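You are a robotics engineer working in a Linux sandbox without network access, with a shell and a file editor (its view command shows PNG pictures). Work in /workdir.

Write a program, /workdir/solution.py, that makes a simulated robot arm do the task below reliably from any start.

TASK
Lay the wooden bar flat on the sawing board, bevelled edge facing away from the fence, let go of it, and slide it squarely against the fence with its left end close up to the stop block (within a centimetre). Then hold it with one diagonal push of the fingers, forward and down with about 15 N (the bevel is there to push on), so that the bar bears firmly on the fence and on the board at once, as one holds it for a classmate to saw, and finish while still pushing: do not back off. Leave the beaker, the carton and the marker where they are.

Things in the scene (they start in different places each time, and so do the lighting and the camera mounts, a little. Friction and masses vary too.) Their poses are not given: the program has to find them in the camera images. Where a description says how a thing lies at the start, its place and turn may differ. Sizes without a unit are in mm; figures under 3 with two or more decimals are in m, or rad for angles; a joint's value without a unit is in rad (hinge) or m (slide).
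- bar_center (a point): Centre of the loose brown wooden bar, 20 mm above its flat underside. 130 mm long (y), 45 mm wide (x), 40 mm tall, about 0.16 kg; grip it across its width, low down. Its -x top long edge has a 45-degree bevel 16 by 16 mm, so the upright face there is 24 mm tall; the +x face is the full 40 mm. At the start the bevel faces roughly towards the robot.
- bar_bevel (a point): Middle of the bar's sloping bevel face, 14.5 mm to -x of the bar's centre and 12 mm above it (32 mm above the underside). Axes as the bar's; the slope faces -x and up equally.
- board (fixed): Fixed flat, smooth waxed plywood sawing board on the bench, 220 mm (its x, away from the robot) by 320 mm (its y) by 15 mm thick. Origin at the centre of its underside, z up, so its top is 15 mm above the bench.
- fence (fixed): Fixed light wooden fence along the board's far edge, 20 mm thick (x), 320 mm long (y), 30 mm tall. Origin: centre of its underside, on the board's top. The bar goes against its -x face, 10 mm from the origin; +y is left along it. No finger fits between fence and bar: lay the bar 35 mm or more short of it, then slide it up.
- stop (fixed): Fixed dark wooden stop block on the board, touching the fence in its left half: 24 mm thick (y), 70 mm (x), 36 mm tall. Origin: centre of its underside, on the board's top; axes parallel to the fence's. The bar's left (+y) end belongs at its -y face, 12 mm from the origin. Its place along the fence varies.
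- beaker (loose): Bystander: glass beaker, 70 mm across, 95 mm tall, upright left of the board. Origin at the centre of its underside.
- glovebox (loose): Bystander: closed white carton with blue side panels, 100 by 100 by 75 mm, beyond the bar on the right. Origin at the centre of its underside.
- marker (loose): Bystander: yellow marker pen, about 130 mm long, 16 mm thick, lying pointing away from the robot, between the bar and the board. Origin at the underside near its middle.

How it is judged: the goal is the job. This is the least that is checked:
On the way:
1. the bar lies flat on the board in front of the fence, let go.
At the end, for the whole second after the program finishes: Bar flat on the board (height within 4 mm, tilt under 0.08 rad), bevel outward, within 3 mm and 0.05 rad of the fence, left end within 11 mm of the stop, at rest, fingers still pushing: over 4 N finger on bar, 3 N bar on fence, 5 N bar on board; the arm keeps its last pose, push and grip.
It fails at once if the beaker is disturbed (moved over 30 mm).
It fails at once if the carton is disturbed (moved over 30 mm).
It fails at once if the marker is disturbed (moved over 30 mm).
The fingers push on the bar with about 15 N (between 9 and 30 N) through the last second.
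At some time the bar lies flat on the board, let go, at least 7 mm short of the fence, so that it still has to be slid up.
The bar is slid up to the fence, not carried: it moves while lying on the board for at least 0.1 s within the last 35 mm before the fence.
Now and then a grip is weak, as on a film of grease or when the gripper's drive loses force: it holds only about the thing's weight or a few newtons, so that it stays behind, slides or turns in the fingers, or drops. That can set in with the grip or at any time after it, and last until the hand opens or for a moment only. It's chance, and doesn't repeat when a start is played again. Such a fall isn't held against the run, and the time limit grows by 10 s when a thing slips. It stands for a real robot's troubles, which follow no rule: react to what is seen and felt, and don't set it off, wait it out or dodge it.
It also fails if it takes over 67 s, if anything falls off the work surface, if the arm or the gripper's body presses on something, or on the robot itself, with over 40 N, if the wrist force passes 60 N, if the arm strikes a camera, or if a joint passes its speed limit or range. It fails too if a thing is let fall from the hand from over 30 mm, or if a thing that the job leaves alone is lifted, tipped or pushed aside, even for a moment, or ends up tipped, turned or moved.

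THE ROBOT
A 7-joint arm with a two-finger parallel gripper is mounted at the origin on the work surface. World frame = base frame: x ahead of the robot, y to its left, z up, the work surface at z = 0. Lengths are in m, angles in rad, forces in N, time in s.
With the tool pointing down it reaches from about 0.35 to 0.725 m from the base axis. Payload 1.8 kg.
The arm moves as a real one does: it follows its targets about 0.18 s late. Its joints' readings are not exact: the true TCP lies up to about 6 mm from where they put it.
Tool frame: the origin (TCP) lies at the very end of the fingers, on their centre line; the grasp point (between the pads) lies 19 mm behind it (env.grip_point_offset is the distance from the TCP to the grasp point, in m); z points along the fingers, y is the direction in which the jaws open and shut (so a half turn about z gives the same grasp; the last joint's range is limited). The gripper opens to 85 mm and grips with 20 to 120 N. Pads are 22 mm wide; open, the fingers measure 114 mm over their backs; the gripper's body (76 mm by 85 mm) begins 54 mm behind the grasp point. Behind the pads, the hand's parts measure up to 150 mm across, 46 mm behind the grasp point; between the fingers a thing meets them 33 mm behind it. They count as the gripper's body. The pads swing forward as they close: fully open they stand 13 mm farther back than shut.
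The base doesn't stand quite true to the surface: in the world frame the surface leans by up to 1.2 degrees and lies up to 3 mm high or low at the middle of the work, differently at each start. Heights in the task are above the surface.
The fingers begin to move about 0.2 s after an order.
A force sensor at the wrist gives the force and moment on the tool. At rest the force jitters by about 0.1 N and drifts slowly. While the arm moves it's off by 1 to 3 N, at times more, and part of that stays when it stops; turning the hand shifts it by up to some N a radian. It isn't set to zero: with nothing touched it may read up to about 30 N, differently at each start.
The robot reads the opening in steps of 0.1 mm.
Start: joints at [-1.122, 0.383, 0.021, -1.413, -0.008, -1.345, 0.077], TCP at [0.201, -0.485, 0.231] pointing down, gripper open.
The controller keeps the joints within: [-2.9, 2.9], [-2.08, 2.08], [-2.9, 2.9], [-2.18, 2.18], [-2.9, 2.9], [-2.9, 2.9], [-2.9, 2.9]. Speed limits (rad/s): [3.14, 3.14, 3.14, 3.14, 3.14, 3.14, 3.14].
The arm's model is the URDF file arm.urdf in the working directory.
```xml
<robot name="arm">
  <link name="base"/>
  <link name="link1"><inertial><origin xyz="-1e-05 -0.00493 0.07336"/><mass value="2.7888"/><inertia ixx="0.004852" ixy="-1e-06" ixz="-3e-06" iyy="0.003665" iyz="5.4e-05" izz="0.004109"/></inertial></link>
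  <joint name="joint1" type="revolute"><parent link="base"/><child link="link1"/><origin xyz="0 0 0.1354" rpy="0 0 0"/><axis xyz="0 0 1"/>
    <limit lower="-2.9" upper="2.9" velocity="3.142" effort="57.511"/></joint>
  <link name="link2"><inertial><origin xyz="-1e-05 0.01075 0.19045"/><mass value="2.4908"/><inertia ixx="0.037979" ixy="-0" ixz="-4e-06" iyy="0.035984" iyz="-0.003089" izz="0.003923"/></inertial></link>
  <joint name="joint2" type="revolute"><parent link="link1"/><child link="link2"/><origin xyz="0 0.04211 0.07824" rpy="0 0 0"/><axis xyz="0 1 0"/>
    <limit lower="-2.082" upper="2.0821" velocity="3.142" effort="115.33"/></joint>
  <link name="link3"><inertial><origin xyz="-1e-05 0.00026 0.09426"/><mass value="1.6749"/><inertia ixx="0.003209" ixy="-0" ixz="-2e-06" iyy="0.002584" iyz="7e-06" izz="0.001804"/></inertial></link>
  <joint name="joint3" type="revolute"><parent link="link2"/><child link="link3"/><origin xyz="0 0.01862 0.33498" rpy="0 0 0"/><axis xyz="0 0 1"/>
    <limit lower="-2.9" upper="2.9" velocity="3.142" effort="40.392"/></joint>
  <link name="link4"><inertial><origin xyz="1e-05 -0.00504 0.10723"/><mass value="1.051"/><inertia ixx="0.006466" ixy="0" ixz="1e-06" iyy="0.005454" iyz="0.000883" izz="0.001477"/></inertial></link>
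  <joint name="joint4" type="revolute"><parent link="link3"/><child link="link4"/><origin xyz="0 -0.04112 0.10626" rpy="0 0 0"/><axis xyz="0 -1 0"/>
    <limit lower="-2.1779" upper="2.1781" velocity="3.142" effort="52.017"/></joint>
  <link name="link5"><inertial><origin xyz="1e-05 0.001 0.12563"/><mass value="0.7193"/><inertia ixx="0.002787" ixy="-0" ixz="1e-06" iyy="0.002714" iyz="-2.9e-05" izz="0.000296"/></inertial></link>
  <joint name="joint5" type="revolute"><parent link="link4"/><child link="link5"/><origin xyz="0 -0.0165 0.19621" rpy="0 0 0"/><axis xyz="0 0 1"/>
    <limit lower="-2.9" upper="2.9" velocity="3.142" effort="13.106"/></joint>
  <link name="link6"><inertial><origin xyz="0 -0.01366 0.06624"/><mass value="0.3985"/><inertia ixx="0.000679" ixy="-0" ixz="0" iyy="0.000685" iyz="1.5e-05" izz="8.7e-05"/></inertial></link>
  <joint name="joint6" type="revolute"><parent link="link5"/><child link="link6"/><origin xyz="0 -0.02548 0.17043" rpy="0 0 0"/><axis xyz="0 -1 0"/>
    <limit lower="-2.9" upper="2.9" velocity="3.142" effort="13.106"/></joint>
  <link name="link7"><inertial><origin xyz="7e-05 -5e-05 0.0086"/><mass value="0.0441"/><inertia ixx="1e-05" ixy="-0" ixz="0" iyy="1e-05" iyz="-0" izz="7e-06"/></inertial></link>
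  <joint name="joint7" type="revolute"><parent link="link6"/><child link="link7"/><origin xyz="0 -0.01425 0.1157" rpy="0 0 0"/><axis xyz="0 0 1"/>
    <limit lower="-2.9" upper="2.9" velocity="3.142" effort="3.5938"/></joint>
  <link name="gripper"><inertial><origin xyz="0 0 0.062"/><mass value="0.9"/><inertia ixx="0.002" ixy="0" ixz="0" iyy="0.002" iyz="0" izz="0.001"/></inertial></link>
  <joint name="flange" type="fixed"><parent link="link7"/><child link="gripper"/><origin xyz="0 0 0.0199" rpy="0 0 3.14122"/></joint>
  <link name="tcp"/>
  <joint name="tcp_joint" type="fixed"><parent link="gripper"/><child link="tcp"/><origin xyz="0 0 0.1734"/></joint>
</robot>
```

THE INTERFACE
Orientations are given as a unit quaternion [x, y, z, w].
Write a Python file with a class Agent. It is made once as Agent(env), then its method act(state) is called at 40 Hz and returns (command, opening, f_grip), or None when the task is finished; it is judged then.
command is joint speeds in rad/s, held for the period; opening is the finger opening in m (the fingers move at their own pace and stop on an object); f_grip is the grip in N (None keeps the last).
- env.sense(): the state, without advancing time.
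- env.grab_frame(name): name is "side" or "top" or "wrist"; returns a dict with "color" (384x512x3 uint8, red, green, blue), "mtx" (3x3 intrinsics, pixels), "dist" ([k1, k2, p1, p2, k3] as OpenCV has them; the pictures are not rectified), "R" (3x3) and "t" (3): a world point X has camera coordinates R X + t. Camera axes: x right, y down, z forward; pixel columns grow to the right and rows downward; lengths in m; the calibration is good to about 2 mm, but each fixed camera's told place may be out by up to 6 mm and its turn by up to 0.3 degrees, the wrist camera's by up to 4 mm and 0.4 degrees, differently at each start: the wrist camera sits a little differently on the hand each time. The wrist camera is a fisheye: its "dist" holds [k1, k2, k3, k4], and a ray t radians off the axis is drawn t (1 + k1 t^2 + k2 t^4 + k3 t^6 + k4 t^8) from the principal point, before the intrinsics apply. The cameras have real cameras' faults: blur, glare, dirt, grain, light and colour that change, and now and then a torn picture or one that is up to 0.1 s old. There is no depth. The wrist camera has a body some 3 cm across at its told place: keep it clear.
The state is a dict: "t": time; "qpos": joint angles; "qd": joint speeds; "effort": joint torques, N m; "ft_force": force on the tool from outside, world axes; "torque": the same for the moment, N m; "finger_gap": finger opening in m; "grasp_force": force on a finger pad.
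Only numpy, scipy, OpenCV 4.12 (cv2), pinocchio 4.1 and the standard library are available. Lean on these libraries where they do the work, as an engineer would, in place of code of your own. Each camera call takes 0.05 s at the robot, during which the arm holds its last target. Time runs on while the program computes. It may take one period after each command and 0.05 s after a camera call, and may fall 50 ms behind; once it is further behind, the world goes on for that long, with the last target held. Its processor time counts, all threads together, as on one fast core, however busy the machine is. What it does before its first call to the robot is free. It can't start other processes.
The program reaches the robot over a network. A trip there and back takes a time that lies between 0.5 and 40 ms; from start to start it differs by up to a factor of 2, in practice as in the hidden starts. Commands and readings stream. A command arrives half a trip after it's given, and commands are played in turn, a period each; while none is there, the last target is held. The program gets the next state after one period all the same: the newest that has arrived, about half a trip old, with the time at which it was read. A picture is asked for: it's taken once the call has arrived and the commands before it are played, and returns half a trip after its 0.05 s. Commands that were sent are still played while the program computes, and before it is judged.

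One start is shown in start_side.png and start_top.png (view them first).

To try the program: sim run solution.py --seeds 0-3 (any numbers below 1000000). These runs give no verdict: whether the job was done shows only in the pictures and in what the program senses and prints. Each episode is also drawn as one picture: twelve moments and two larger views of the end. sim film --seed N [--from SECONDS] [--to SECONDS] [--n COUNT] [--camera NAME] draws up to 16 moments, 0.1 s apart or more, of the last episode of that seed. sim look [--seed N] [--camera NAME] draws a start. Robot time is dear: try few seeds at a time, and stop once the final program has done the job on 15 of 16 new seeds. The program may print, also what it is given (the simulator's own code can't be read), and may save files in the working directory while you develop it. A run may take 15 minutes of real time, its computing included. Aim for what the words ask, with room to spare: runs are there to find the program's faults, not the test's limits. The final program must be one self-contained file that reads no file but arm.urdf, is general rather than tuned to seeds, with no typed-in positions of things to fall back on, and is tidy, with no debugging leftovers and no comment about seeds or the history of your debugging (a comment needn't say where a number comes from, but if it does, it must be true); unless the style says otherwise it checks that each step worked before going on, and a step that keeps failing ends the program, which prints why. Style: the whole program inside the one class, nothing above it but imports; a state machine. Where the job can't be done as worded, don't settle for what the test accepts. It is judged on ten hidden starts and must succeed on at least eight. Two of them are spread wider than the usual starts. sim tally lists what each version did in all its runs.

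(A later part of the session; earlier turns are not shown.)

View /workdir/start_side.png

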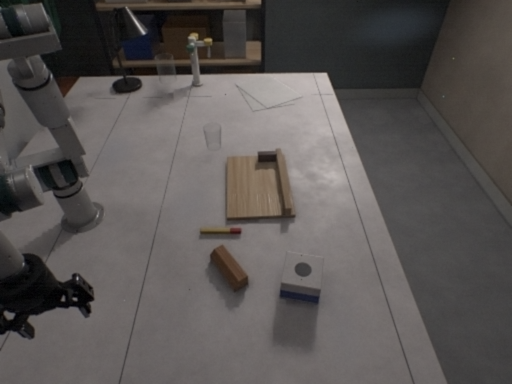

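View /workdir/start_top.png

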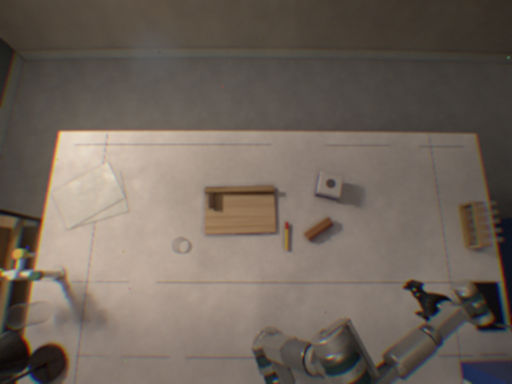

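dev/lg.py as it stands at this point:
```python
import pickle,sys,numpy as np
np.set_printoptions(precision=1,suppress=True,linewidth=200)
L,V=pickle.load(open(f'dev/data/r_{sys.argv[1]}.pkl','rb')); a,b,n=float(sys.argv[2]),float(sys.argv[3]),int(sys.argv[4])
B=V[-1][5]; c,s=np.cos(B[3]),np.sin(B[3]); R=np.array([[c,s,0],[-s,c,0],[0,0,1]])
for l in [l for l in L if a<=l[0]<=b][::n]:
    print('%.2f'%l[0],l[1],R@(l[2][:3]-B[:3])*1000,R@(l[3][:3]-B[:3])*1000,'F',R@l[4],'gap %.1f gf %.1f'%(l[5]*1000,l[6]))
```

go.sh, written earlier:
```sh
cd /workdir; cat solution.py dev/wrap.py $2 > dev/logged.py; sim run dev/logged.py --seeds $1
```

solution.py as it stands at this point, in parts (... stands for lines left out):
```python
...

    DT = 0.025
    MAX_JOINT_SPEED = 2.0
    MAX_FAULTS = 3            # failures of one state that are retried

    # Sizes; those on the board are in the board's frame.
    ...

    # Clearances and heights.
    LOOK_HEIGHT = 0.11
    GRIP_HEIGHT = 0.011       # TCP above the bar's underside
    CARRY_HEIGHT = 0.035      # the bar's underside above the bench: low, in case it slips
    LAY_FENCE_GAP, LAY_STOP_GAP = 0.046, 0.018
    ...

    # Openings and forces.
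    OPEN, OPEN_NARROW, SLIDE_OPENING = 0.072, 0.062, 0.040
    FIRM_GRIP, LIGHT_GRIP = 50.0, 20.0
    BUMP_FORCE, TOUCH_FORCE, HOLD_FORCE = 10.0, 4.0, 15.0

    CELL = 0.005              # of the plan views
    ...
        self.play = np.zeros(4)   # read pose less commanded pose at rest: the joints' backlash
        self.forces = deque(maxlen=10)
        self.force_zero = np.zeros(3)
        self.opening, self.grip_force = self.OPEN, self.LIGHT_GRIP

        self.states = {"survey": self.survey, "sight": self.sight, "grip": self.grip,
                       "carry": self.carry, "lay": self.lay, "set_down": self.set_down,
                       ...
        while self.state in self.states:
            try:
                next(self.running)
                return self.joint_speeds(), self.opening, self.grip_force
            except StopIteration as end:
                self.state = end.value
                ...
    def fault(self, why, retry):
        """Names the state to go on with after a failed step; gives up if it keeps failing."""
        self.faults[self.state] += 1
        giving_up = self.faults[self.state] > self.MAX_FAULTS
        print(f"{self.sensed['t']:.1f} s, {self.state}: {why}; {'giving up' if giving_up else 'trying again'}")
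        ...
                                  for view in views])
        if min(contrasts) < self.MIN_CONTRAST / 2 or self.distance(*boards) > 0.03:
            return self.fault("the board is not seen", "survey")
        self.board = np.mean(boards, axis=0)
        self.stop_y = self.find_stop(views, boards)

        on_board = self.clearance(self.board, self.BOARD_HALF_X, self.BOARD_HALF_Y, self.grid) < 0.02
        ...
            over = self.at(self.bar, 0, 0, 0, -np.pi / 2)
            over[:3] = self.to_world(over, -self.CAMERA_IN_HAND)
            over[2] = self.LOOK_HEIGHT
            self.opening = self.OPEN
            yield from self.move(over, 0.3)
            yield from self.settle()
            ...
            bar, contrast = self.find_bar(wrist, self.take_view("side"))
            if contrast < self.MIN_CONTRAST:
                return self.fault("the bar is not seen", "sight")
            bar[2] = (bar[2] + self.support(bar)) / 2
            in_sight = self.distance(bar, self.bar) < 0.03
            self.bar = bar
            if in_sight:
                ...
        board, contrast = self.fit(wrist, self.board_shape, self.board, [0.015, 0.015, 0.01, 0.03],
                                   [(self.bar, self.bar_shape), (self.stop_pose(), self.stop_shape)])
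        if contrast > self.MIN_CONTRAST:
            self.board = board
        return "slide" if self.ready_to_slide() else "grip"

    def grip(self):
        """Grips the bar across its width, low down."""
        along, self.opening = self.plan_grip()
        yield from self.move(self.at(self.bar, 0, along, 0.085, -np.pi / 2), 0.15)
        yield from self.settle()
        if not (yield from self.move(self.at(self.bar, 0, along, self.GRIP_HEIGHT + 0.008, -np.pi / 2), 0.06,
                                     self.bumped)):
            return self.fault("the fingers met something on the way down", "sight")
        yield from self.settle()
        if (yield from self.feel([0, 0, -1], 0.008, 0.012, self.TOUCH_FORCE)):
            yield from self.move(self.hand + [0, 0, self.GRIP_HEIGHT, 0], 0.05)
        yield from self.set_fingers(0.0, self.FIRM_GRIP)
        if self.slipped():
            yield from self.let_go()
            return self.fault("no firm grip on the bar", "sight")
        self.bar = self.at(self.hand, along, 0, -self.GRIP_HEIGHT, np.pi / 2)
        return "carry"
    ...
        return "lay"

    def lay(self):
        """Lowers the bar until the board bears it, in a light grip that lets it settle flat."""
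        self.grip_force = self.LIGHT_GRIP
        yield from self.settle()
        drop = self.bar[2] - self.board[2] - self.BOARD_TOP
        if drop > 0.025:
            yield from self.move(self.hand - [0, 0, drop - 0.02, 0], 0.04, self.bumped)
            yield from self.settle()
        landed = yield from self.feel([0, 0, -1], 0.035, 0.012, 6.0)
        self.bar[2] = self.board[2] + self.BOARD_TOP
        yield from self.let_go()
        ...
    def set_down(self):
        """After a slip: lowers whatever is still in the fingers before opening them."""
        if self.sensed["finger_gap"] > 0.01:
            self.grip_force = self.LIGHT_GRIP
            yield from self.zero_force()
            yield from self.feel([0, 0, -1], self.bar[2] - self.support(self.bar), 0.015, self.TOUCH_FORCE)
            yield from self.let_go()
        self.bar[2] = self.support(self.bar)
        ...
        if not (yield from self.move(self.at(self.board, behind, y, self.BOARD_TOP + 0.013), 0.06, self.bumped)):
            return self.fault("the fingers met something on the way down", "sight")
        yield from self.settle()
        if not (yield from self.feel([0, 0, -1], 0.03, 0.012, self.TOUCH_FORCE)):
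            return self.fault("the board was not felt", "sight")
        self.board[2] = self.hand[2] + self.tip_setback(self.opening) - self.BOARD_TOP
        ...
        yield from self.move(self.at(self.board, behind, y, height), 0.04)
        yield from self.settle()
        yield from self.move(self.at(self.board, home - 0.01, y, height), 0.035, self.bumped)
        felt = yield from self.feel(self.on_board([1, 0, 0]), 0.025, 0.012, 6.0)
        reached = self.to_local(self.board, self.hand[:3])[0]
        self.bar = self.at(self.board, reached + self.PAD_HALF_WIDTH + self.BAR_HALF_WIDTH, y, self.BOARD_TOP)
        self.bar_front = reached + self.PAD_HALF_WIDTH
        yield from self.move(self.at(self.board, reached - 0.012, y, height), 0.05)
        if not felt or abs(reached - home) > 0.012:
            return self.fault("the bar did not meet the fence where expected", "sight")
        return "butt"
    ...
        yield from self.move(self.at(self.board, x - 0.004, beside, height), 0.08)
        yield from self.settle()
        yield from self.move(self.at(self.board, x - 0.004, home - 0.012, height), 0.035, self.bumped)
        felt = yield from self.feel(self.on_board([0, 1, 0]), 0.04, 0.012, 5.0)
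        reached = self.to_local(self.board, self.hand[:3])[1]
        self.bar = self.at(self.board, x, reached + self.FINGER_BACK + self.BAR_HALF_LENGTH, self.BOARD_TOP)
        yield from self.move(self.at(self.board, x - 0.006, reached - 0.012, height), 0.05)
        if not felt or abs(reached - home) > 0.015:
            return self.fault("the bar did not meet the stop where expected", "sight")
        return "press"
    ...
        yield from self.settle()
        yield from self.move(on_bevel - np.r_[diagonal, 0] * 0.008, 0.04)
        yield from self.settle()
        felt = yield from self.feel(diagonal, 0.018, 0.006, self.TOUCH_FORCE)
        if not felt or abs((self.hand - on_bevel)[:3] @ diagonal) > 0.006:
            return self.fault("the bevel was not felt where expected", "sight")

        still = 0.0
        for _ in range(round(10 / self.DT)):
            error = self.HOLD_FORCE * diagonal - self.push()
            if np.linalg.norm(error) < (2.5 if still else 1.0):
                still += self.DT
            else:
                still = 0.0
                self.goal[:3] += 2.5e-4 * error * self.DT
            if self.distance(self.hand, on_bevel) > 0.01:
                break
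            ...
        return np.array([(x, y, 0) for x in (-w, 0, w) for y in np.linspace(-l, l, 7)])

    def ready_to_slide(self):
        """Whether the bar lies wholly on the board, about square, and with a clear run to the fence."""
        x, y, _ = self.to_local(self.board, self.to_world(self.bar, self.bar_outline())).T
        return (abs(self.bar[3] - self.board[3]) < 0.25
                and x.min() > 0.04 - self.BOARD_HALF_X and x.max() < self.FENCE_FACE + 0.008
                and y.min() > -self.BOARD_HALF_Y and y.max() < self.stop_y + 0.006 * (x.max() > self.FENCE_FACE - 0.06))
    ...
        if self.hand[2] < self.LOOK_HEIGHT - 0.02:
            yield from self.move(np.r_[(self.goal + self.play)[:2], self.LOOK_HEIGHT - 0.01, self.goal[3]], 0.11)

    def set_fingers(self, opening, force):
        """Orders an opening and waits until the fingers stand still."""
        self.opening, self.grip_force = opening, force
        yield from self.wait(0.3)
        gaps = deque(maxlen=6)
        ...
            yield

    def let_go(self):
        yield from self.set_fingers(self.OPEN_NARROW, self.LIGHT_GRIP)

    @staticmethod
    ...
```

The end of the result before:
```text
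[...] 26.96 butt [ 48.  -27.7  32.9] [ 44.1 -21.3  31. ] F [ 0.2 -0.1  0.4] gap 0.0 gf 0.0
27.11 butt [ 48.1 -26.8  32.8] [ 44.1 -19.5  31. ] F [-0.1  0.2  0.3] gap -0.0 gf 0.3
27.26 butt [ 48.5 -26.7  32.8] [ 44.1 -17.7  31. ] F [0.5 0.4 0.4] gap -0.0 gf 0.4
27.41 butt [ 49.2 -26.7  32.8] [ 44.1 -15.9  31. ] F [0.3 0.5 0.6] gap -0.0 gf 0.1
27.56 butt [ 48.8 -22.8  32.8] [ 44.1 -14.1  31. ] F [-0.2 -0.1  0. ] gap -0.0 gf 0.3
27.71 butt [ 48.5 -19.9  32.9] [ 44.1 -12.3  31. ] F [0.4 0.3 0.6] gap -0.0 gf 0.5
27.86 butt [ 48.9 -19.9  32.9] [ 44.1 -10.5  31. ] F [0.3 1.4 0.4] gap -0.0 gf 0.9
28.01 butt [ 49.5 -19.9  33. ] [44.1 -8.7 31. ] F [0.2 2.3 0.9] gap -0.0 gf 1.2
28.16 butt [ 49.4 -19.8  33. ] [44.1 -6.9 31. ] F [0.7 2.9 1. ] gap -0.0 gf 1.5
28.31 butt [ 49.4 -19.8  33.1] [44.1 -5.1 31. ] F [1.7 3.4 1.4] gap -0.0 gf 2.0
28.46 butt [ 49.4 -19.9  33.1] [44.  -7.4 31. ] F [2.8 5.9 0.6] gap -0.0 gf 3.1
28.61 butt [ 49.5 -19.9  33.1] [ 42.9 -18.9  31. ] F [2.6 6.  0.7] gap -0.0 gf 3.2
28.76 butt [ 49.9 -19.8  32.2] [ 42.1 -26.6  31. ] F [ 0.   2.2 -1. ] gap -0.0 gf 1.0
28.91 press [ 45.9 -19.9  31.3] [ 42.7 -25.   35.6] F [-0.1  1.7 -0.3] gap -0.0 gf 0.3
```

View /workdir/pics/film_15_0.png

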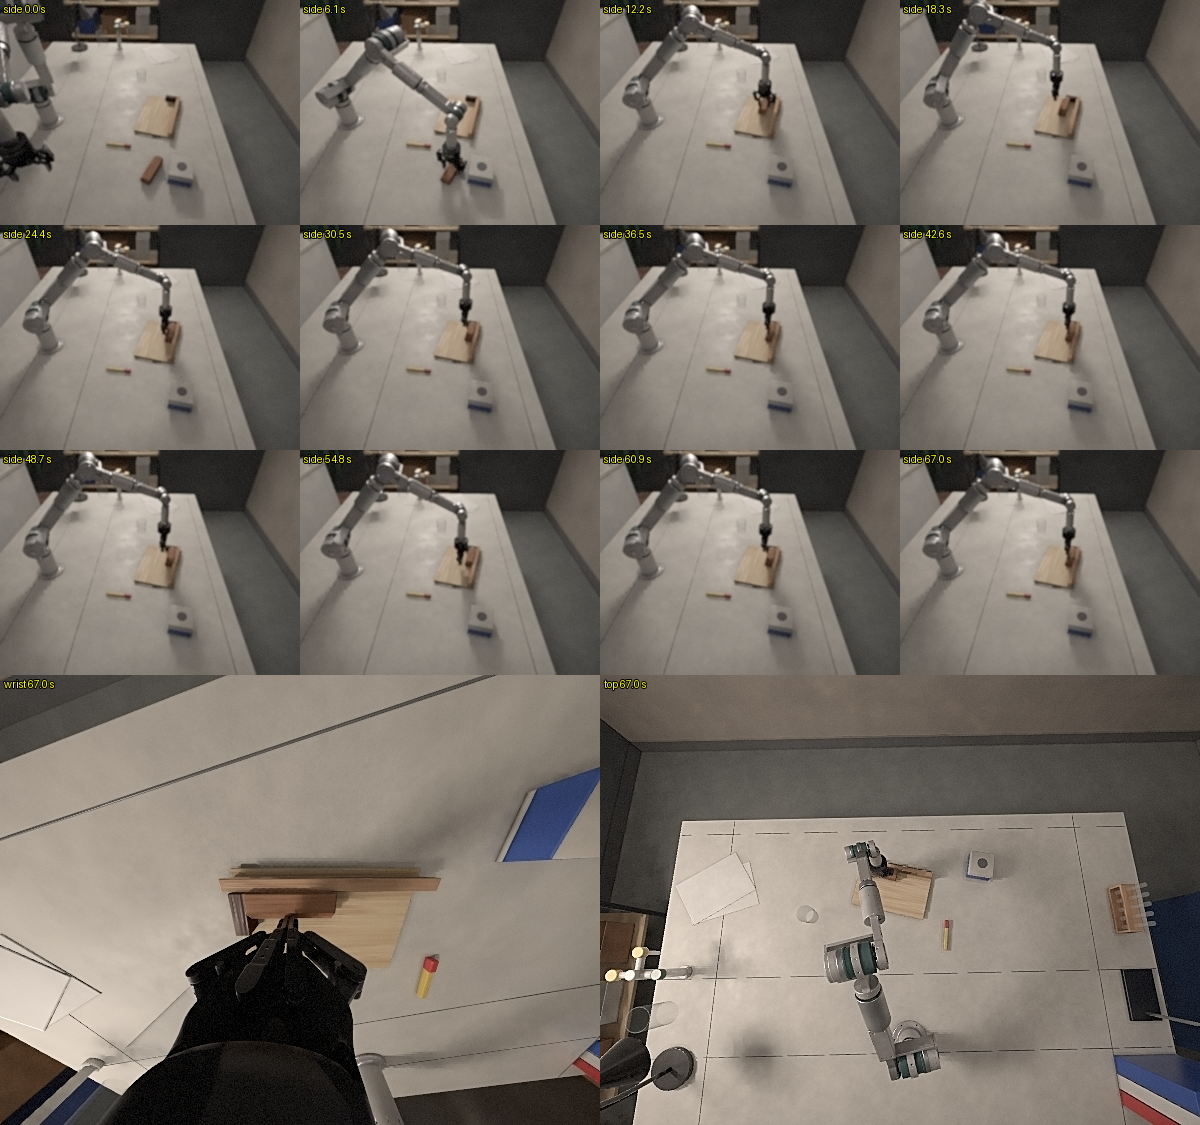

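```bash
cd /workdir; python - <<'E'
s=open('solution.py').read()
def R(a,b,n=1):
    global s
    assert s.count(a)>=1,a
    s=s.replace(a,b)
R("""            bar[2] = (bar[2] + self.support(bar)) / 2
""","""            bar[2] = self.support(bar)
""")
R("""        self.board = np.mean(boards, axis=0)
""","""        self.board = np.mean(boards, axis=0) * [1, 1, 0, 1]     # heights are left to touch
""")
R("self.board = board\n","self.board = np.r_[board[:2], self.board[2], board[3]]\n")
R("GRIP_HEIGHT = 0.011 ","GRIP_HEIGHT = 0.006 ")
R("""    FIRM_GRIP, LIGHT_GRIP = 50.0, 20.0
""","""    GRIP_FORCE = 30.0         # moderate, so that a bar that hangs askew levels out when laid
""")
R("self.opening, self.grip_force = self.OPEN, self.LIGHT_GRIP","self.opening = self.OPEN")
R("self.opening, self.grip_force\n","self.opening, self.GRIP_FORCE\n")
a=s.index("        along, self.opening = self.plan_grip()"); b=s.index("        if self.slipped():\n            yield from self.let_go()")
s=s[:a]+'''        along, self.opening = self.plan_grip()
        setback = self.tip_setback(self.opening)
        yield from self.move(self.at(self.bar, 0, along, 0.085, -np.pi / 2), 0.15)
        yield from self.settle()
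        if not (yield from self.move(self.at(self.bar, 0, along, 0.016 - setback, -np.pi / 2), 0.06, self.bumped)):
            return self.fault("the fingers met something on the way down", "sight")
        yield from self.settle()
        # Feel for the surface under the bar, except at close quarters, where the knuckles must stay high.
        reach = 0.03 if self.opening == self.OPEN else 0.004
        if (yield from self.feel([0, 0, -1], reach, self.CREEP, self.TOUCH_FORCE)):
            yield from self.move(self.hand + [0, 0, setback + self.GRIP_HEIGHT, 0], 0.05)
        yield from self.set_fingers(0.0)
'''+s[b:]
R("""    MAX_FAULTS""","""    CREEP = 0.015             # speed when feeling for a contact
    MAX_FAULTS""")
R('''        """Lowers the bar until the board bears it, in a light grip that lets it settle flat."""
        self.grip_force = self.LIGHT_GRIP
''','''        """Lowers the bar until the board bears it, and lets go."""
''')
R("self.feel([0, 0, -1], 0.035, 0.012, 6.0)","self.feel([0, 0, -1], 0.04, self.CREEP, 8.0)")
R("            self.grip_force = self.LIGHT_GRIP\n","")
R("0.015, self.TOUCH_FORCE)","self.CREEP, self.TOUCH_FORCE)")
R("0.03, 0.012, self.TOUCH","0.03, self.CREEP, self.TOUCH")
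R("0.025, 0.012, 6.0","0.03, self.CREEP, 6.0")
R("0.04, 0.012, 5.0","0.045, self.CREEP, 4.0")
R("self.move(self.at(self.board, reached - 0.012, y, height), 0.05)\n","self.move(self.at(self.board, reached - 0.014, y, height), 0.05)\n        yield from self.wait(0.15)\n")
R("self.move(self.at(self.board, x - 0.006, reached - 0.012, height), 0.05)\n","self.move(self.at(self.board, x - 0.006, reached - 0.02, height), 0.06)\n        yield from self.wait(0.2)\n")
R("self.feel(diagonal, 0.018, 0.006,","self.feel(diagonal, 0.02, 0.008,")
R("""        still = 0.0
        for""","""        gains = np.array([8e-4, 12e-4, 4e-4])     # m/s per N along the board's axes; the arm is stiffest in z
        still = 0.0
        for""")
R("(2.5 if still else 1.0)","(2.5 if still else 1.3)")
R("self.goal[:3] += 2.5e-4 * error * self.DT","self.goal[:3] += self.on_board(gains * self.to_world([0, 0, 0, -self.board[3]], error)) * self.DT")
R("""    def set_fingers(self, opening, force):""","""    def set_fingers(self, opening):""")
R("self.opening, self.grip_force = opening, force","self.opening = opening")
R("self.set_fingers(self.OPEN_NARROW, self.LIGHT_GRIP)","self.set_fingers(self.OPEN_NARROW)")
a=s.index("        return (abs(self.bar[3] - self.board[3]) < 0.25"); b=s.index("    def room(")
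s=s[:a]+'''        fence_gap, stop_gap = self.FENCE_FACE - x.max(), self.stop_y - y.max()
        return abs(self.bar[3] - self.board[3]) < 0.2 and -0.01 < fence_gap < 0.065 and -0.008 < stop_gap < 0.05

'''+s[b:]
R("Whether the bar lies wholly on the board, about square, and with a clear run to the fence.","Whether the bar lies about square, in the corner between the fence and the stop or a little short of it.")
open('solution.py','w').write(s)
E
sh dev/go.sh 2-5
```

```text
seed 2: ran (39.77 s, 0.97 s of it while the program computed)
  peaks (forces smoothed over 0.04 s; joint_speed as a share of its limit): {'wrist_N': 15.33, 'joint_speed': 0.57}
  printed:
      > 0.0 survey bar None board None None gap 85.3
      > 0.1 sight bar [572.5, -235.3, -3.5, 11.1] board [619.9, 98.9, -0.0, -11.0] 0.108 gap 85.3
          find_bar [561.5, -238.2, -16.7, 10.7] 0.26 prior [572.5, -235.3, -3.5, 11.1]
      > 3.2 grip bar [561.5, -238.2, 0.0, 10.7] board [619.9, 98.9, -0.0, -11.0] 0.108 gap 72.0
          feel 8.2 [ 0  0 -1] True world z -16.3 board [   7.1 -343.5  -16.3]
      > 9.1 carry bar [560.6, -239.3, -7.6, 10.8] board [619.9, 98.9, -0.0, -11.0] 0.108 gap 44.5
      > 12.4 lay bar [634.8, 122.7, 27.7, -11.0] board [619.9, 98.9, -0.0, -11.0] 0.108 gap 44.5
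          feel 14.3 [ 0  0 -1] True world z 18.3 board [10.8 25.7 18.3]
      > 14.7 sight bar [634.8, 122.7, 15.0, -11.0] board [619.9, 98.9, -0.0, -11.0] 0.108 gap 62.0
          find_bar [637.5, 126.0, 8.3, -11.2] 0.28 prior [634.8, 122.7, 15.0, -11.0]
      > 16.3 slide bar [637.5, 126.0, 15.0, -11.2] board [611.4, 98.5, -0.0, -11.3] 0.108 gap 72.0
          feel 21.8 [ 0  0 -1] True world z 11.1 board [-31.4  32.3  11.1]
          feel 25.0 [ 1.  -0.2  0. ] True world z 25.8 board [20.4 32.8 26.8]
      > 25.5 butt bar [670.6, 119.3, 13.9, -11.3] board [611.4, 98.5, -1.1, -11.3] 0.108 gap 40.0
          feel 29.1 [0.2 1.  0. ] True world z 32.2 board [ 51.8 -43.3  33.2]
      > 29.8 press bar [671.5, 123.8, 13.9, -11.3] board [611.4, 98.5, -1.1, -11.3] 0.108 gap 0.0
          feel 34.3 [ 0.7 -0.1 -0.7] True world z 43.1 board [30.6 37.6 44.1]
    38.0 s: holding the bar with 14.9 N
      > 38.0 done bar [671.5, 123.8, 13.9, -11.3] board [611.4, 98.5, -1.1, -11.3] 0.108 gap -0.0
    dev/data/r_5148.pkl push [  9.9   0.7 -11.1]
seed 3: ran (39.08 s, 1.02 s of it while the program computed)
  peaks (forces smoothed over 0.04 s; joint_speed as a share of its limit): {'wrist_N': 14.33, 'joint_speed': 0.6}
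  printed:
      > 0.0 survey bar None board None None gap 85.3
      > 0.1 sight bar [405.3, -277.2, -3.3, 21.3] board [619.1, 50.5, -0.0, 3.9] 0.066 gap 85.3
          find_bar [400.6, -275.9, -16.5, 21.3] 0.26 prior [405.3, -277.2, -3.3, 21.3]
      > 2.7 grip bar [400.6, -275.9, 0.0, 21.3] board [619.1, 50.5, -0.0, 3.9] 0.066 gap 72.0
          feel 7.9 [ 0  0 -1] True world z -17.9 board [-240.6 -312.3  -17.9]
      > 8.8 carry bar [400.0, -277.3, -9.0, 21.7] board [619.1, 50.5, -0.0, 3.9] 0.066 gap 44.3
      > 12.5 lay bar [629.7, 32.6, 26.0, 3.8] board [619.1, 50.5, -0.0, 3.9] 0.066 gap 44.3
          feel 14.3 [ 0  0 -1] True world z 17.2 board [  9.4 -18.4  17.2]
      > 14.8 sight bar [629.7, 32.6, 15.0, 3.8] board [619.1, 50.5, -0.0, 3.9] 0.066 gap 62.0
          find_bar [632.6, 31.2, 2.9, 4.4] 0.31 prior [629.7, 32.6, 15.0, 3.8]
      > 16.3 slide bar [632.6, 31.2, 15.0, 4.4] board [617.5, 47.4, -0.0, 3.6] 0.066 gap 72.0
          feel 22.0 [ 0  0 -1] True world z 8.3 board [-37.7 -16.9   8.3]
          feel 25.1 [1.  0.1 0. ] True world z 23.3 board [ 16.6 -17.3  27.1]
      > 25.6 butt bar [668.6, 33.5, 11.1, 3.6] board [617.5, 47.4, -3.9, 3.6] 0.066 gap 40.0
          feel 30.2 [-0.1  1.   0. ] True world z 30.3 board [ 45.6 -73.9  34.2]
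      > 30.9 press bar [667.1, 56.7, 11.1, 3.6] board [617.5, 47.4, -3.9, 3.6] 0.066 gap 0.0
          feel 35.4 [ 0.7  0.  -0.7] True world z 41.0 board [25.7  7.2 44.9]
    37.3 s: holding the bar with 14.8 N
      > 37.3 done bar [667.1, 56.7, 11.1, 3.6] board [617.5, 47.4, -3.9, 3.6] 0.066 gap 0.0
    dev/data/r_1039.pkl push [ 10.1  -0.1 -10.8]
seed 4: ran (41.74 s, 0.97 s of it while the program computed)
  peaks (forces smoothed over 0.04 s; joint_speed as a share of its limit): {'wrist_N': 14.91, 'joint_speed': 0.57}
  printed:
      > 0.0 survey bar None board None None gap 85.3
      > 0.1 sight bar [499.8, -317.3, -3.4, 6.6] board [607.8, 149.9, 0.0, -11.9] 0.093 gap 85.3
          find_bar [500.2, -323.7, -16.4, 6.2] 0.27 prior [499.8, -317.3, -3.4, 6.6]
      > 2.9 grip bar [500.2, -323.7, 0.0, 6.2] board [607.8, 149.9, 0.0, -11.9] 0.093 gap 72.0
          feel 7.3 [ 0  0 -1] True world z -6.4 board [  -7.9 -486.5   -6.4]
      > 8.2 carry bar [499.4, -324.9, 2.4, 6.7] board [607.8, 149.9, 0.0, -11.9] 0.093 gap 44.6
      > 12.2 lay bar [618.9, 159.1, 37.3, -11.7] board [607.8, 149.9, 0.0, -11.9] 0.093 gap 44.6
          feel 14.6 [ 0  0 -1] True world z 20.0 board [ 9.7 11.2 20. ]
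      > 15.0 sight bar [618.9, 159.1, 15.0, -11.7] board [607.8, 149.9, 0.0, -11.9] 0.093 gap 62.0
          find_bar [624.2, 161.6, 9.8, -10.1] 0.22 prior [618.9, 159.1, 15.0, -11.7]
      > 16.6 slide bar [624.2, 161.6, 15.0, -10.1] board [607.6, 144.8, 0.0, -11.0] 0.093 gap 72.0
          feel 22.0 [ 0  0 -1] True world z 12.3 board [-38.3  19.6  12.3]
          feel 25.4 [ 1.  -0.2  0. ] True world z 27.1 board [19.8 20.8 26.9]
      > 25.9 butt bar [663.7, 154.0, 15.1, -11.0] board [607.6, 144.8, 0.1, -11.0] 0.093 gap 40.0
          feel 30.3 [0.2 1.  0. ] True world z 33.5 board [ 52.3 -43.5  33.4]
      > 31.0 press bar [666.9, 170.5, 15.1, -11.0] board [607.6, 144.8, 0.1, -11.0] 0.093 gap 0.0
          feel 35.7 [ 0.7 -0.1 -0.7] True world z 44.3 board [31.3 37.6 44.1]
    40.0 s: holding the bar with 14.8 N
      > 40.0 done bar [666.9, 170.5, 15.1, -11.0] board [607.6, 144.8, 0.1, -11.0] 0.093 gap 0.0
    dev/data/r_5668.pkl push [  9.9   0.8 -11. ]
seed 5: ran (38.66 s, 0.97 s of it while the program computed)
  peaks (forces smoothed over 0.04 s; joint_speed as a share of its limit): {'wrist_N': 14.57, 'joint_speed': 0.59}
  printed:
      > 0.0 survey bar None board None None gap 85.3
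      > 0.1 sight bar [431.8, -307.6, -3.4, -0.0] board [591.3, 20.6, 0.0, -5.8] 0.129 gap 85.3
          find_bar [427.9, -314.6, -13.3, -0.4] 0.26 prior [431.8, -307.6, -3.4, -0.0]
      > 2.8 grip bar [427.9, -314.6, 0.0, -0.4] board [591.3, 20.6, 0.0, -5.8] 0.129 gap 72.0
          feel 7.9 [ 0  0 -1] True world z -17.9 board [-129.  -351.2  -17.9]
      > 8.8 carry bar [426.6, -315.5, -9.2, -0.0] board [591.3, 20.6, 0.0, -5.8] 0.129 gap 44.5
      > 12.3 lay bar [607.1, 65.7, 25.9, -5.7] board [591.3, 20.6, 0.0, -5.8] 0.129 gap 44.5
          feel 14.1 [ 0  0 -1] True world z 17.8 board [11.8 47.1 17.8]
      > 14.6 sight bar [607.1, 65.7, 15.0, -5.7] board [591.3, 20.6, 0.0, -5.8] 0.129 gap 62.0
          find_bar [607.6, 68.1, 7.3, -6.6] 0.21 prior [607.1, 65.7, 15.0, -5.7]
      > 16.1 slide bar [607.6, 68.1, 15.0, -6.6] board [590.2, 23.8, 0.0, -5.6] 0.129 gap 72.0
          feel 21.6 [ 0  0 -1] True world z 10.3 board [-38.6  46.4  10.3]
          feel 24.9 [ 1.  -0.1  0. ] True world z 25.3 board [19.5 45.7 27.1]
      > 25.4 butt bar [647.4, 64.2, 13.2, -5.6] board [590.2, 23.8, -1.8, -5.6] 0.129 gap 40.0
          feel 29.4 [0.1 1.  0. ] True world z 31.7 board [ 51.  -18.9  33.5]
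      > 30.1 press bar [648.9, 79.3, 13.2, -5.6] board [590.2, 23.8, -1.8, -5.6] 0.129 gap 0.0
          feel 34.7 [ 0.7 -0.1 -0.7] True world z 42.4 board [30.1 61.7 44.2]
    36.9 s: holding the bar with 15.0 N
      > 36.9 done bar [648.9, 79.3, 13.2, -5.6] board [590.2, 23.8, -1.8, -5.6] 0.129 gap -0.0
    dev/data/r_9908.pkl push [ 10.    0.9 -11.1]
seed 2 drawn, picture: /workdir/pics/film_19_2.png
seed 3 drawn, picture: /workdir/pics/film_19_3.png
seed 4 drawn, picture: /workdir/pics/film_19_4.png
seed 5 drawn, picture: /workdir/pics/film_19_5.png
4 run
```

View /workdir/pics/film_19_4.png

```bash
cd /workdir; cat > dev/ends.py <<'E'
import cv2,sys,numpy as np
I=[]
for f in sys.argv[1:]:
    im=cv2.imread(f); I.append(cv2.putText(cv2.resize(im[820:970,170:430],None,fx=1.9,fy=1.9,interpolation=cv2.INTER_CUBIC),f.split('_')[-1][:-4],(5,20),0,.7,(0,255,255),2))
n=2 if len(I)<=4 else 4
while len(I)%n: I.append(I[0]*0)
cv2.imwrite('m0.png',np.vstack([np.hstack(I[i:i+n]) for i in range(0,len(I),n)]))
E
python dev/ends.py pics/film_19_*.png; python dev/lg.py 5668 28 41 8;  python dev/lg.py 5668 7 15.5 6
```

View /workdir/m0.png

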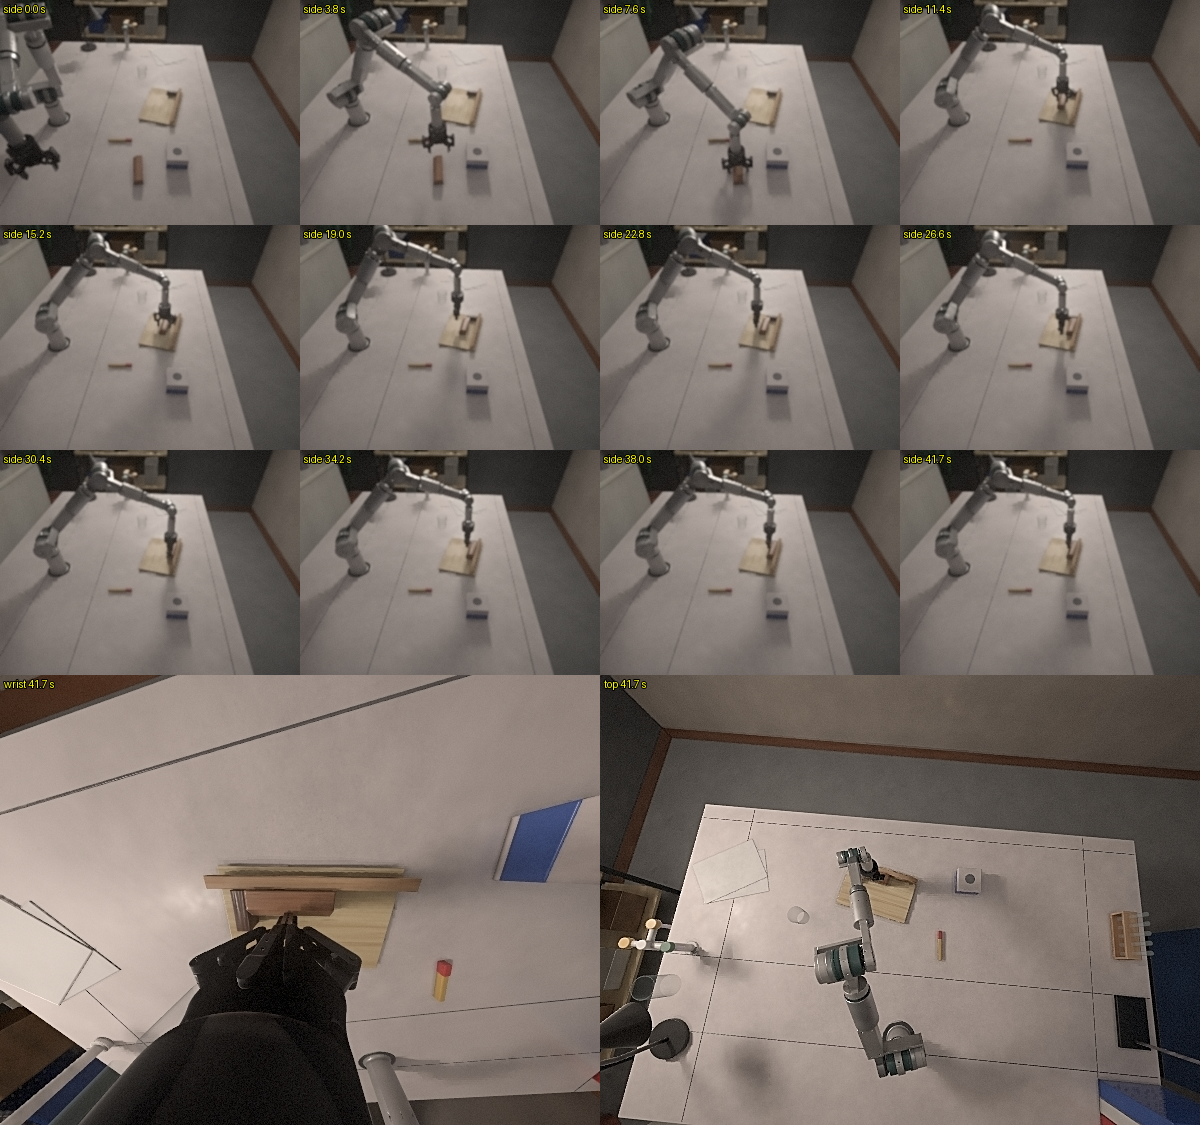

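```text
28.02 butt [ 49.8 -77.4  33.4] [ 48.  -63.1  32.1] F [ 0.3 -0.   0.1] gap 0.0 gf 0.0
28.22 butt [ 50.4 -68.9  32.8] [ 48.1 -60.5  32.1] F [ 0.4 -0.9  0.6] gap 0.0 gf 0.0
28.42 butt [ 50.  -62.5  32.9] [ 48.1 -57.5  32.1] F [-0.5  0.1 -0.3] gap 0.0 gf 0.0
28.62 butt [ 50.8 -61.9  32.8] [ 48.1 -54.5  32.1] F [-0.  -0.2 -0.1] gap 0.0 gf 0.0
28.82 butt [ 50.7 -58.7  32.8] [ 48.1 -51.5  32.1] F [-0.2 -0.3  0.3] gap -0.0 gf 0.1
29.02 butt [ 50.7 -55.5  32.8] [ 48.1 -48.5  32.1] F [0.  0.1 0.2] gap -0.0 gf 0.2
29.22 butt [ 50.4 -51.6  32.8] [ 48.1 -45.5  32.1] F [-0.   0.2  0.2] gap -0.0 gf 0.2
29.42 butt [ 50.4 -48.4  32.8] [ 48.1 -42.5  32.1] F [-0.4  0.2  0.4] gap -0.0 gf 0.2
29.62 butt [ 50.4 -45.4  32.8] [ 48.1 -39.5  32.1] F [0.1 0.4 0.6] gap -0.0 gf 0.2
29.82 butt [ 50.5 -43.4  32.9] [ 48.1 -36.5  32.1] F [-0.   1.3  0.2] gap -0.0 gf 0.6
30.02 butt [ 51.1 -43.5  32.9] [ 48.1 -33.5  32.1] F [0.7 3.  0. ] gap -0.0 gf 1.5
30.22 butt [ 52.  -43.6  33.2] [ 48.1 -30.5  32.1] F [1.4 3.1 0.5] gap -0.0 gf 1.7
30.42 butt [ 52.3 -43.6  33.4] [ 48.  -33.4  32.1] F [2.9 5.5 0.3] gap -0.0 gf 3.2
30.62 butt [ 52.8 -43.5  33. ] [ 46.7 -52.3  32.1] F [ 2.3  4.6 -1.2] gap -0.0 gf 2.1
30.82 butt [ 47.2 -43.7  31. ] [ 46.1 -61.9  32.1] F [-0.8  0.4 -1.3] gap -0.0 gf 0.0
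31.02 butt [ 47.7 -58.8  32. ] [ 46.1 -61.9  32.1] F [ 0.1 -0.   1.1] gap 0.0 gf 0.0
31.22 press [ 48.  -62.   33.1] [ 46.2 -60.   47.2] F [-0.7 -0.1  0.1] gap 0.0 gf 0.0
31.42 press [ 46.8 -63.9  48. ] [ 46.4 -57.6  66. ] F [0.2 0.2 0.9] gap 0.0 gf 0.0
31.62 press [ 48.6 -61.8  64.2] [ 45.  -53.9  66. ] F [-0.2  0.1  0. ] gap 0.0 gf 0.0
31.82 press [ 46.7 -56.5  66.2] [ 36.7 -32.6  65.5] F [0.2 0.3 0.2] gap 0.0 gf 0.0
32.02 press [ 39.1 -34.2  66.9] [23.4  1.1 64.6] F [-1.4  0.7  0. ] gap 0.0 gf 0.0
32.22 press [26.3 -1.1 66.8] [12.6 28.8 64. ] F [-0.3 -1.   0.8] gap 0.0 gf 0.0
32.42 press [13.6 28.9 66.8] [ 9.  38.  63.7] F [-0.2 -1.5 -0.2] gap 0.0 gf 0.0
32.62 press [11.6 35.  65.5] [ 8.9 38.1 63.7] F [ 0.4 -0.2  0.1] gap 0.0 gf 0.0
32.82 press [12.2 34.3 64.8] [ 8.9 38.1 63.7] F [-0.2 -0.3 -0.2] gap 0.0 gf 0.0
33.02 press [12.1 34.4 64.7] [ 9.1 38.2 63.5] F [0.  0.2 0. ] gap 0.0 gf 0.0
33.22 press [12.7 35.5 63.6] [16.1 39.7 55. ] F [ 0.1 -0.   0.1] gap 0.0 gf 0.0
33.42 press [17.4 38.  55.9] [18.9 40.3 51.7] F [-0.7  0.   0.7] gap 0.0 gf 0.0
33.62 press [20.8 37.7 52.9] [18.9 40.3 51.7] F [ 0.1 -0.1  0.3] gap 0.0 gf 0.0
33.82 press [21.5 37.4 52.7] [18.9 40.3 51.7] F [-0.3  0.   0.1] gap 0.0 gf 0.0
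34.02 press [21.7 37.3 52.6] [19.7 40.3 50.9] F [0.1 0.2 0.1] gap 0.0 gf 0.0
34.22 press [22.5 37.3 51.7] [20.9 40.3 49.8] F [0.  0.1 0.2] gap 0.0 gf 0.0
34.42 press [23.5 37.6 50.5] [22.  40.3 48.6] F [0.4 0.2 0.3] gap 0.0 gf 0.0
34.62 press [24.6 37.5 49.4] [23.1 40.3 47.5] F [ 0.1 -0.  -0.1] gap 0.0 gf 0.0
34.82 press [25.8 37.5 48.3] [24.2 40.3 46.4] F [ 0.5 -0.3  0.5] gap 0.0 gf 0.0
35.02 press [27.  37.5 47.2] [25.4 40.3 45.2] F [0.  0.2 0.2] gap 0.0 gf 0.0
35.22 press [28.1 37.5 46.1] [26.5 40.3 44.1] F [ 0.3 -0.   0. ] gap 0.0 gf 0.0
35.42 press [29.2 37.5 44.9] [27.6 40.3 43. ] F [0.5 0.1 0.3] gap 0.0 gf 0.0
35.62 press [30.4 37.6 44.2] [28.8 40.3 41.8] F [ 1.3  0.2 -1.5] gap 0.0 gf 1.3
35.82 press [31.6 37.6 44.1] [29.  40.2 42.1] F [ 3.1  0.6 -5.8] gap 0.0 gf 3.5
36.02 press [31.6 37.6 44.1] [30.1 39.9 41.7] F [ 4.   1.2 -6.2] gap 0.0 gf 3.7
36.22 press [31.6 37.6 44.1] [31.  39.6 41.4] F [ 5.7  1.5 -8. ] gap 0.0 gf 5.0
36.42 press [31.7 37.7 44. ] [31.6 39.2 41.3] F [ 7.4  1.9 -9.7] gap 0.0 gf 6.1
36.62 press [31.7 37.7 44. ] [32.  38.8 41.3] F [  8.4   2.1 -10.6] gap 0.0 gf 6.8
36.82 press [31.7 37.7 44. ] [32.3 38.3 41.3] F [  8.9   2.  -11. ] gap 0.0 gf 7.0
37.02 press [31.7 37.7 44. ] [32.6 37.8 41.3] F [  9.    1.9 -11. ] gap 0.0 gf 7.1
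37.22 press [31.7 37.7 44. ] [32.8 37.4 41.3] F [  9.2   1.7 -11. ] gap 0.0 gf 7.2
37.42 press [31.7 37.7 44. ] [33.  37.  41.4] F [  9.3   1.4 -11.1] gap 0.0 gf 7.3
37.62 press [31.7 37.7 44.1] [33.2 36.7 41.4] F [  9.4   1.3 -11. ] gap 0.0 gf 7.3
37.82 press [31.7 37.7 44.1] [33.4 36.4 41.4] F [  9.4   1.2 -11. ] gap 0.0 gf 7.4
38.02 press [31.7 37.7 44.1] [33.6 36.1 41.5] F [  9.6   1.2 -10.9] gap 0.0 gf 7.4
38.22 press [31.7 37.6 44.1] [33.8 35.9 41.5] F [  9.8   1.1 -11. ] gap 0.0 gf 7.4
38.42 press [31.7 37.6 44.1] [33.9 35.6 41.5] F [  9.7   1.1 -11.1] gap 0.0 gf 7.5
38.62 press [31.7 37.6 44.1] [34.  35.4 41.6] F [  9.7   1.1 -11.2] gap 0.0 gf 7.5
38.82 press [31.7 37.6 44.1] [34.1 35.2 41.6] F [  9.9   0.9 -11. ] gap 0.0 gf 7.5
39.02 press [31.7 37.6 44.1] [34.1 35.2 41.6] F [  9.8   0.8 -10.9] gap 0.0 gf 7.5
39.22 press [31.7 37.6 44.1] [34.1 35.2 41.6] F [  9.8   0.9 -11. ] gap 0.0 gf 7.5
39.42 press [31.7 37.6 44.1] [34.1 35.2 41.6] F [  9.8   0.8 -11. ] gap 0.0 gf 7.5
39.62 press [31.7 37.6 44.1] [34.1 35.2 41.6] F [  9.8   0.9 -11. ] gap 0.0 gf 7.5
39.82 press [31.7 37.6 44.1] [34.1 35.2 41.6] F [  9.8   0.8 -11. ] gap 0.0 gf 7.5
7.01 grip [ -16.5 -481.2   -3. ] [ -16.3 -477.4   -6.7] F [-0.7  0.1 -0.3] gap 72.0 gf 0.0
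7.16 grip [ -16.5 -481.2   -5.2] [ -16.3 -477.4   -9. ] F [-0.1  0.3  0.1] gap 72.0 gf 0.0
7.31 grip [ -16.4 -481.3   -6.5] [ -16.3 -477.4   -8.1] F [ 0.3 -0.8 -5.1] gap 72.0 gf 3.6
7.46 grip [ -16.4 -481.2   -6.6] [ -16.3 -477.4    1.1] F [ 2.2 -1.4 -8. ] gap 72.0 gf 3.9
7.61 grip [ -17.1 -480.3   -5.3] [ -16.3 -477.5    8. ] F [-0.4 -0.1 -0.1] gap 72.0 gf 0.0
7.76 grip [ -19.9 -481.8    2.6] [ -16.3 -477.5    8. ] F [-0.4  0.4 -0.6] gap 72.0 gf 0.0
7.91 grip [ -18.2 -481.6    6.6] [ -16.3 -477.5    8. ] F [-0.7 -0.6 -0.2] gap 62.7 gf 0.0
8.06 grip [ -16.8 -481.9    8.4] [ -16.3 -477.5    8. ] F [-0.2 -0.4  0.3] gap 44.6 gf 31.9
8.21 carry [ -17.6 -482.     8.1] [ -16.3 -477.5    8. ] F [-0.3  0.7  1.6] gap 44.6 gf 31.9
8.36 carry [ -17.2 -481.2    8.1] [ -16.3 -477.5    8. ] F [ 0.1 -0.7  1.5] gap 44.6 gf 31.9
8.51 carry [ -17.2 -481.4    8.2] [ -16.3 -477.5    9.5] F [0.7 0.1 0.1] gap 44.6 gf 31.9
8.66 carry [ -17.  -481.3    9.7] [ -16.4 -477.6   18.5] F [-0.1  0.5  0.5] gap 44.6 gf 31.9
8.81 carry [ -16.9 -481.3   16.7] [ -16.6 -477.8   31.9] F [-0.2 -0.3  0.3] gap 44.6 gf 31.9
8.96 carry [ -16.6 -481.7   28.7] [ -16.7 -477.9   41. ] F [-0.7 -0.7 -0.1] gap 44.6 gf 31.9
9.11 carry [ -16.6 -481.8   38.6] [ -16.7 -477.9   42.5] F [ 0.   0.5 -1.2] gap 44.6 gf 31.9
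9.26 carry [ -16.8 -481.7   42.2] [ -16.7 -476.4   42.5] F [-0.1  0.2 -0.5] gap 44.6 gf 31.9
9.41 carry [ -16.9 -481.6   43.2] [ -16.8 -469.3   42.5] F [ 0.2  0.2 -0.1] gap 44.6 gf 31.9
9.56 carry [ -15.1 -476.8   44.8] [ -16.9 -453.6   42.5] F [-0.4  1.  -0.7] gap 44.6 gf 31.9
9.71 carry [ -16.2 -462.7   44. ] [ -17.  -427.9   42.5] F [ 0.1  1.  -1.2] gap 44.6 gf 31.9
9.86 carry [ -16.4 -439.6   43.6] [ -17.  -392.6   42.5] F [-0.   1.5 -0.4] gap 44.6 gf 31.9
10.01 carry [ -15.9 -407.3   43.7] [ -16.7 -349.2   42.5] F [ 0.4  2.5 -0.9] gap 44.6 gf 31.9
10.16 carry [ -15.1 -366.6   43.7] [ -16.  -300.3   42.5] F [0.9 0.7 0.4] gap 44.6 gf 31.9
10.31 carry [ -13.9 -319.5   43.8] [ -14.6 -248.5   42.5] F [-0.3  0.1  0.7] gap 44.6 gf 31.9
10.46 carry [ -12.4 -268.8   43.8] [ -12.7 -197.    42.5] F [ 0.8 -0.3  0.9] gap 44.6 gf 31.9
10.61 carry [ -12.5 -217.    44.5] [ -10.2 -148.2   42.5] F [0.2 0.9 1.6] gap 44.6 gf 31.9
10.76 carry [ -10.2 -166.2   45.3] [  -7.2 -104.2   42.5] F [-0.2  1.7  1.3] gap 44.6 gf 31.9
10.91 carry [  -8.2 -118.3   45.2] [ -4.1 -66.6  42.5] F [ 1.3 -0.5  0.3] gap 44.6 gf 31.9
11.06 carry [ -5.4 -78.7  45.3] [ -1.  -36.1  42.5] F [ 0.6 -1.9 -1.1] gap 44.6 gf 31.9
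11.21 carry [ -2.6 -45.9  45.3] [  1.7 -13.   42.5] F [ 0.6  0.7 -0.1] gap 44.6 gf 31.9
11.36 carry [ -0.3 -19.9  45.2] [ 3.8  3.2 42.5] F [ 1.4 -0.2  0.6] gap 44.6 gf 31.9
11.51 carry [ 1.7 -1.1 45.2] [ 5.1 13.  42.5] F [-0.6 -1.6  0.9] gap 44.6 gf 31.9
11.66 carry [ 4.3 10.  44.7] [ 5.8 17.6 42.5] F [ 0.2 -1.   0.5] gap 44.6 gf 31.9
11.81 carry [ 6.6 14.6 43.8] [ 5.9 18.7 42.5] F [-0.  -0.9  0.1] gap 44.6 gf 31.9
11.96 carry [ 7.9 15.9 43.4] [ 5.9 18.8 42.5] F [ 0.4 -0.2 -0.4] gap 44.6 gf 31.9
12.11 carry [ 8.3 16.2 43.2] [ 5.9 18.8 42.5] F [ 0.2 -0.4  0.1] gap 44.6 gf 31.9
12.26 lay [ 8.4 16.1 43.2] [ 5.9 18.8 42.5] F [ 0.3 -0.7  0.1] gap 44.6 gf 31.9
12.41 lay [ 8.6 15.9 43.2] [ 5.9 18.8 42.5] F [ 0.1 -0.4 -0.2] gap 44.6 gf 31.9
12.56 lay [ 8.6 15.9 43.2] [ 5.9 18.8 42.5] F [ 0.1 -0.5 -0. ] gap 44.6 gf 31.9
12.71 lay [ 8.6 16.  43.2] [ 5.9 18.8 41.7] F [ 0.  -0.1  0. ] gap 44.6 gf 31.9
12.86 lay [ 8.5 15.9 42.9] [ 5.9 18.8 39.5] F [-0.1 -0.  -0.1] gap 44.6 gf 31.9
13.01 lay [ 9.2 16.2 41.6] [ 5.9 18.8 37.2] F [ 0.1  0.1 -0.3] gap 44.6 gf 31.9
13.16 lay [10.1 16.8 40. ] [ 5.9 18.8 35. ] F [0.1 0.1 0.3] gap 44.6 gf 31.9
13.31 lay [ 9.8 16.6 37.4] [ 5.9 18.8 32.7] F [ 0.3 -0.5 -0.4] gap 44.6 gf 31.9
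13.46 lay [ 9.2 16.2 34.7] [ 5.9 18.8 30.5] F [ 0.2 -0.4 -0. ] gap 44.6 gf 31.9
13.61 lay [ 8.8 16.1 32.2] [ 5.9 18.8 28.2] F [ 0.3 -0.2  0.3] gap 44.6 gf 31.9
13.76 lay [ 8.7 16.1 29.8] [ 5.9 18.8 26. ] F [0.4 0.1 0.1] gap 44.6 gf 31.9
13.91 lay [ 8.7 15.9 27.5] [ 5.9 18.8 23.7] F [0.  0.1 0.2] gap 44.6 gf 31.9
14.06 lay [ 8.6 16.  25.3] [ 5.9 18.8 21.5] F [ 0.2 -0.2 -0.3] gap 44.6 gf 31.9
14.21 lay [ 8.6 16.1 23. ] [ 5.9 18.8 19.2] F [-0.   0.1 -0.1] gap 44.6 gf 31.9
14.36 lay [ 8.6 16.  20.8] [ 5.9 18.8 17. ] F [0.4 0.1 0.3] gap 44.6 gf 31.9
14.51 lay [ 9.  16.1 19.9] [ 5.9 18.8 14.7] F [ 1.  -0.1 -5.6] gap 44.5 gf 30.4
14.66 lay [ 9.  16.1 19.8] [ 5.9 18.8 17. ] F [  3.4   0.1 -12.3] gap 44.5 gf 31.5
14.81 lay [10.4 16.5 18.2] [ 5.9 18.8 17. ] F [ 1.   0.6 -5. ] gap 50.5 gf 0.0
14.96 lay [ 9.1 15.5 17.7] [ 5.9 18.8 17. ] F [ 0.   0.4 -1.1] gap 62.0 gf 0.0
15.11 sight [ 9.1 15.2 17.7] [ 5.9 18.8 18.6] F [ 0.4  0.5 -1.3] gap 62.0 gf 0.0
15.26 sight [ 8.1 14.7 17.8] [ 5.9 18.8 34.2] F [-0.4  0.3 -1.5] gap 62.0 gf 0.0
15.41 sight [ 5.1 13.6 25.6] [ 5.9 18.8 63.2] F [-0.2  0.6 -0.2] gap 62.0 gf 0.0
```

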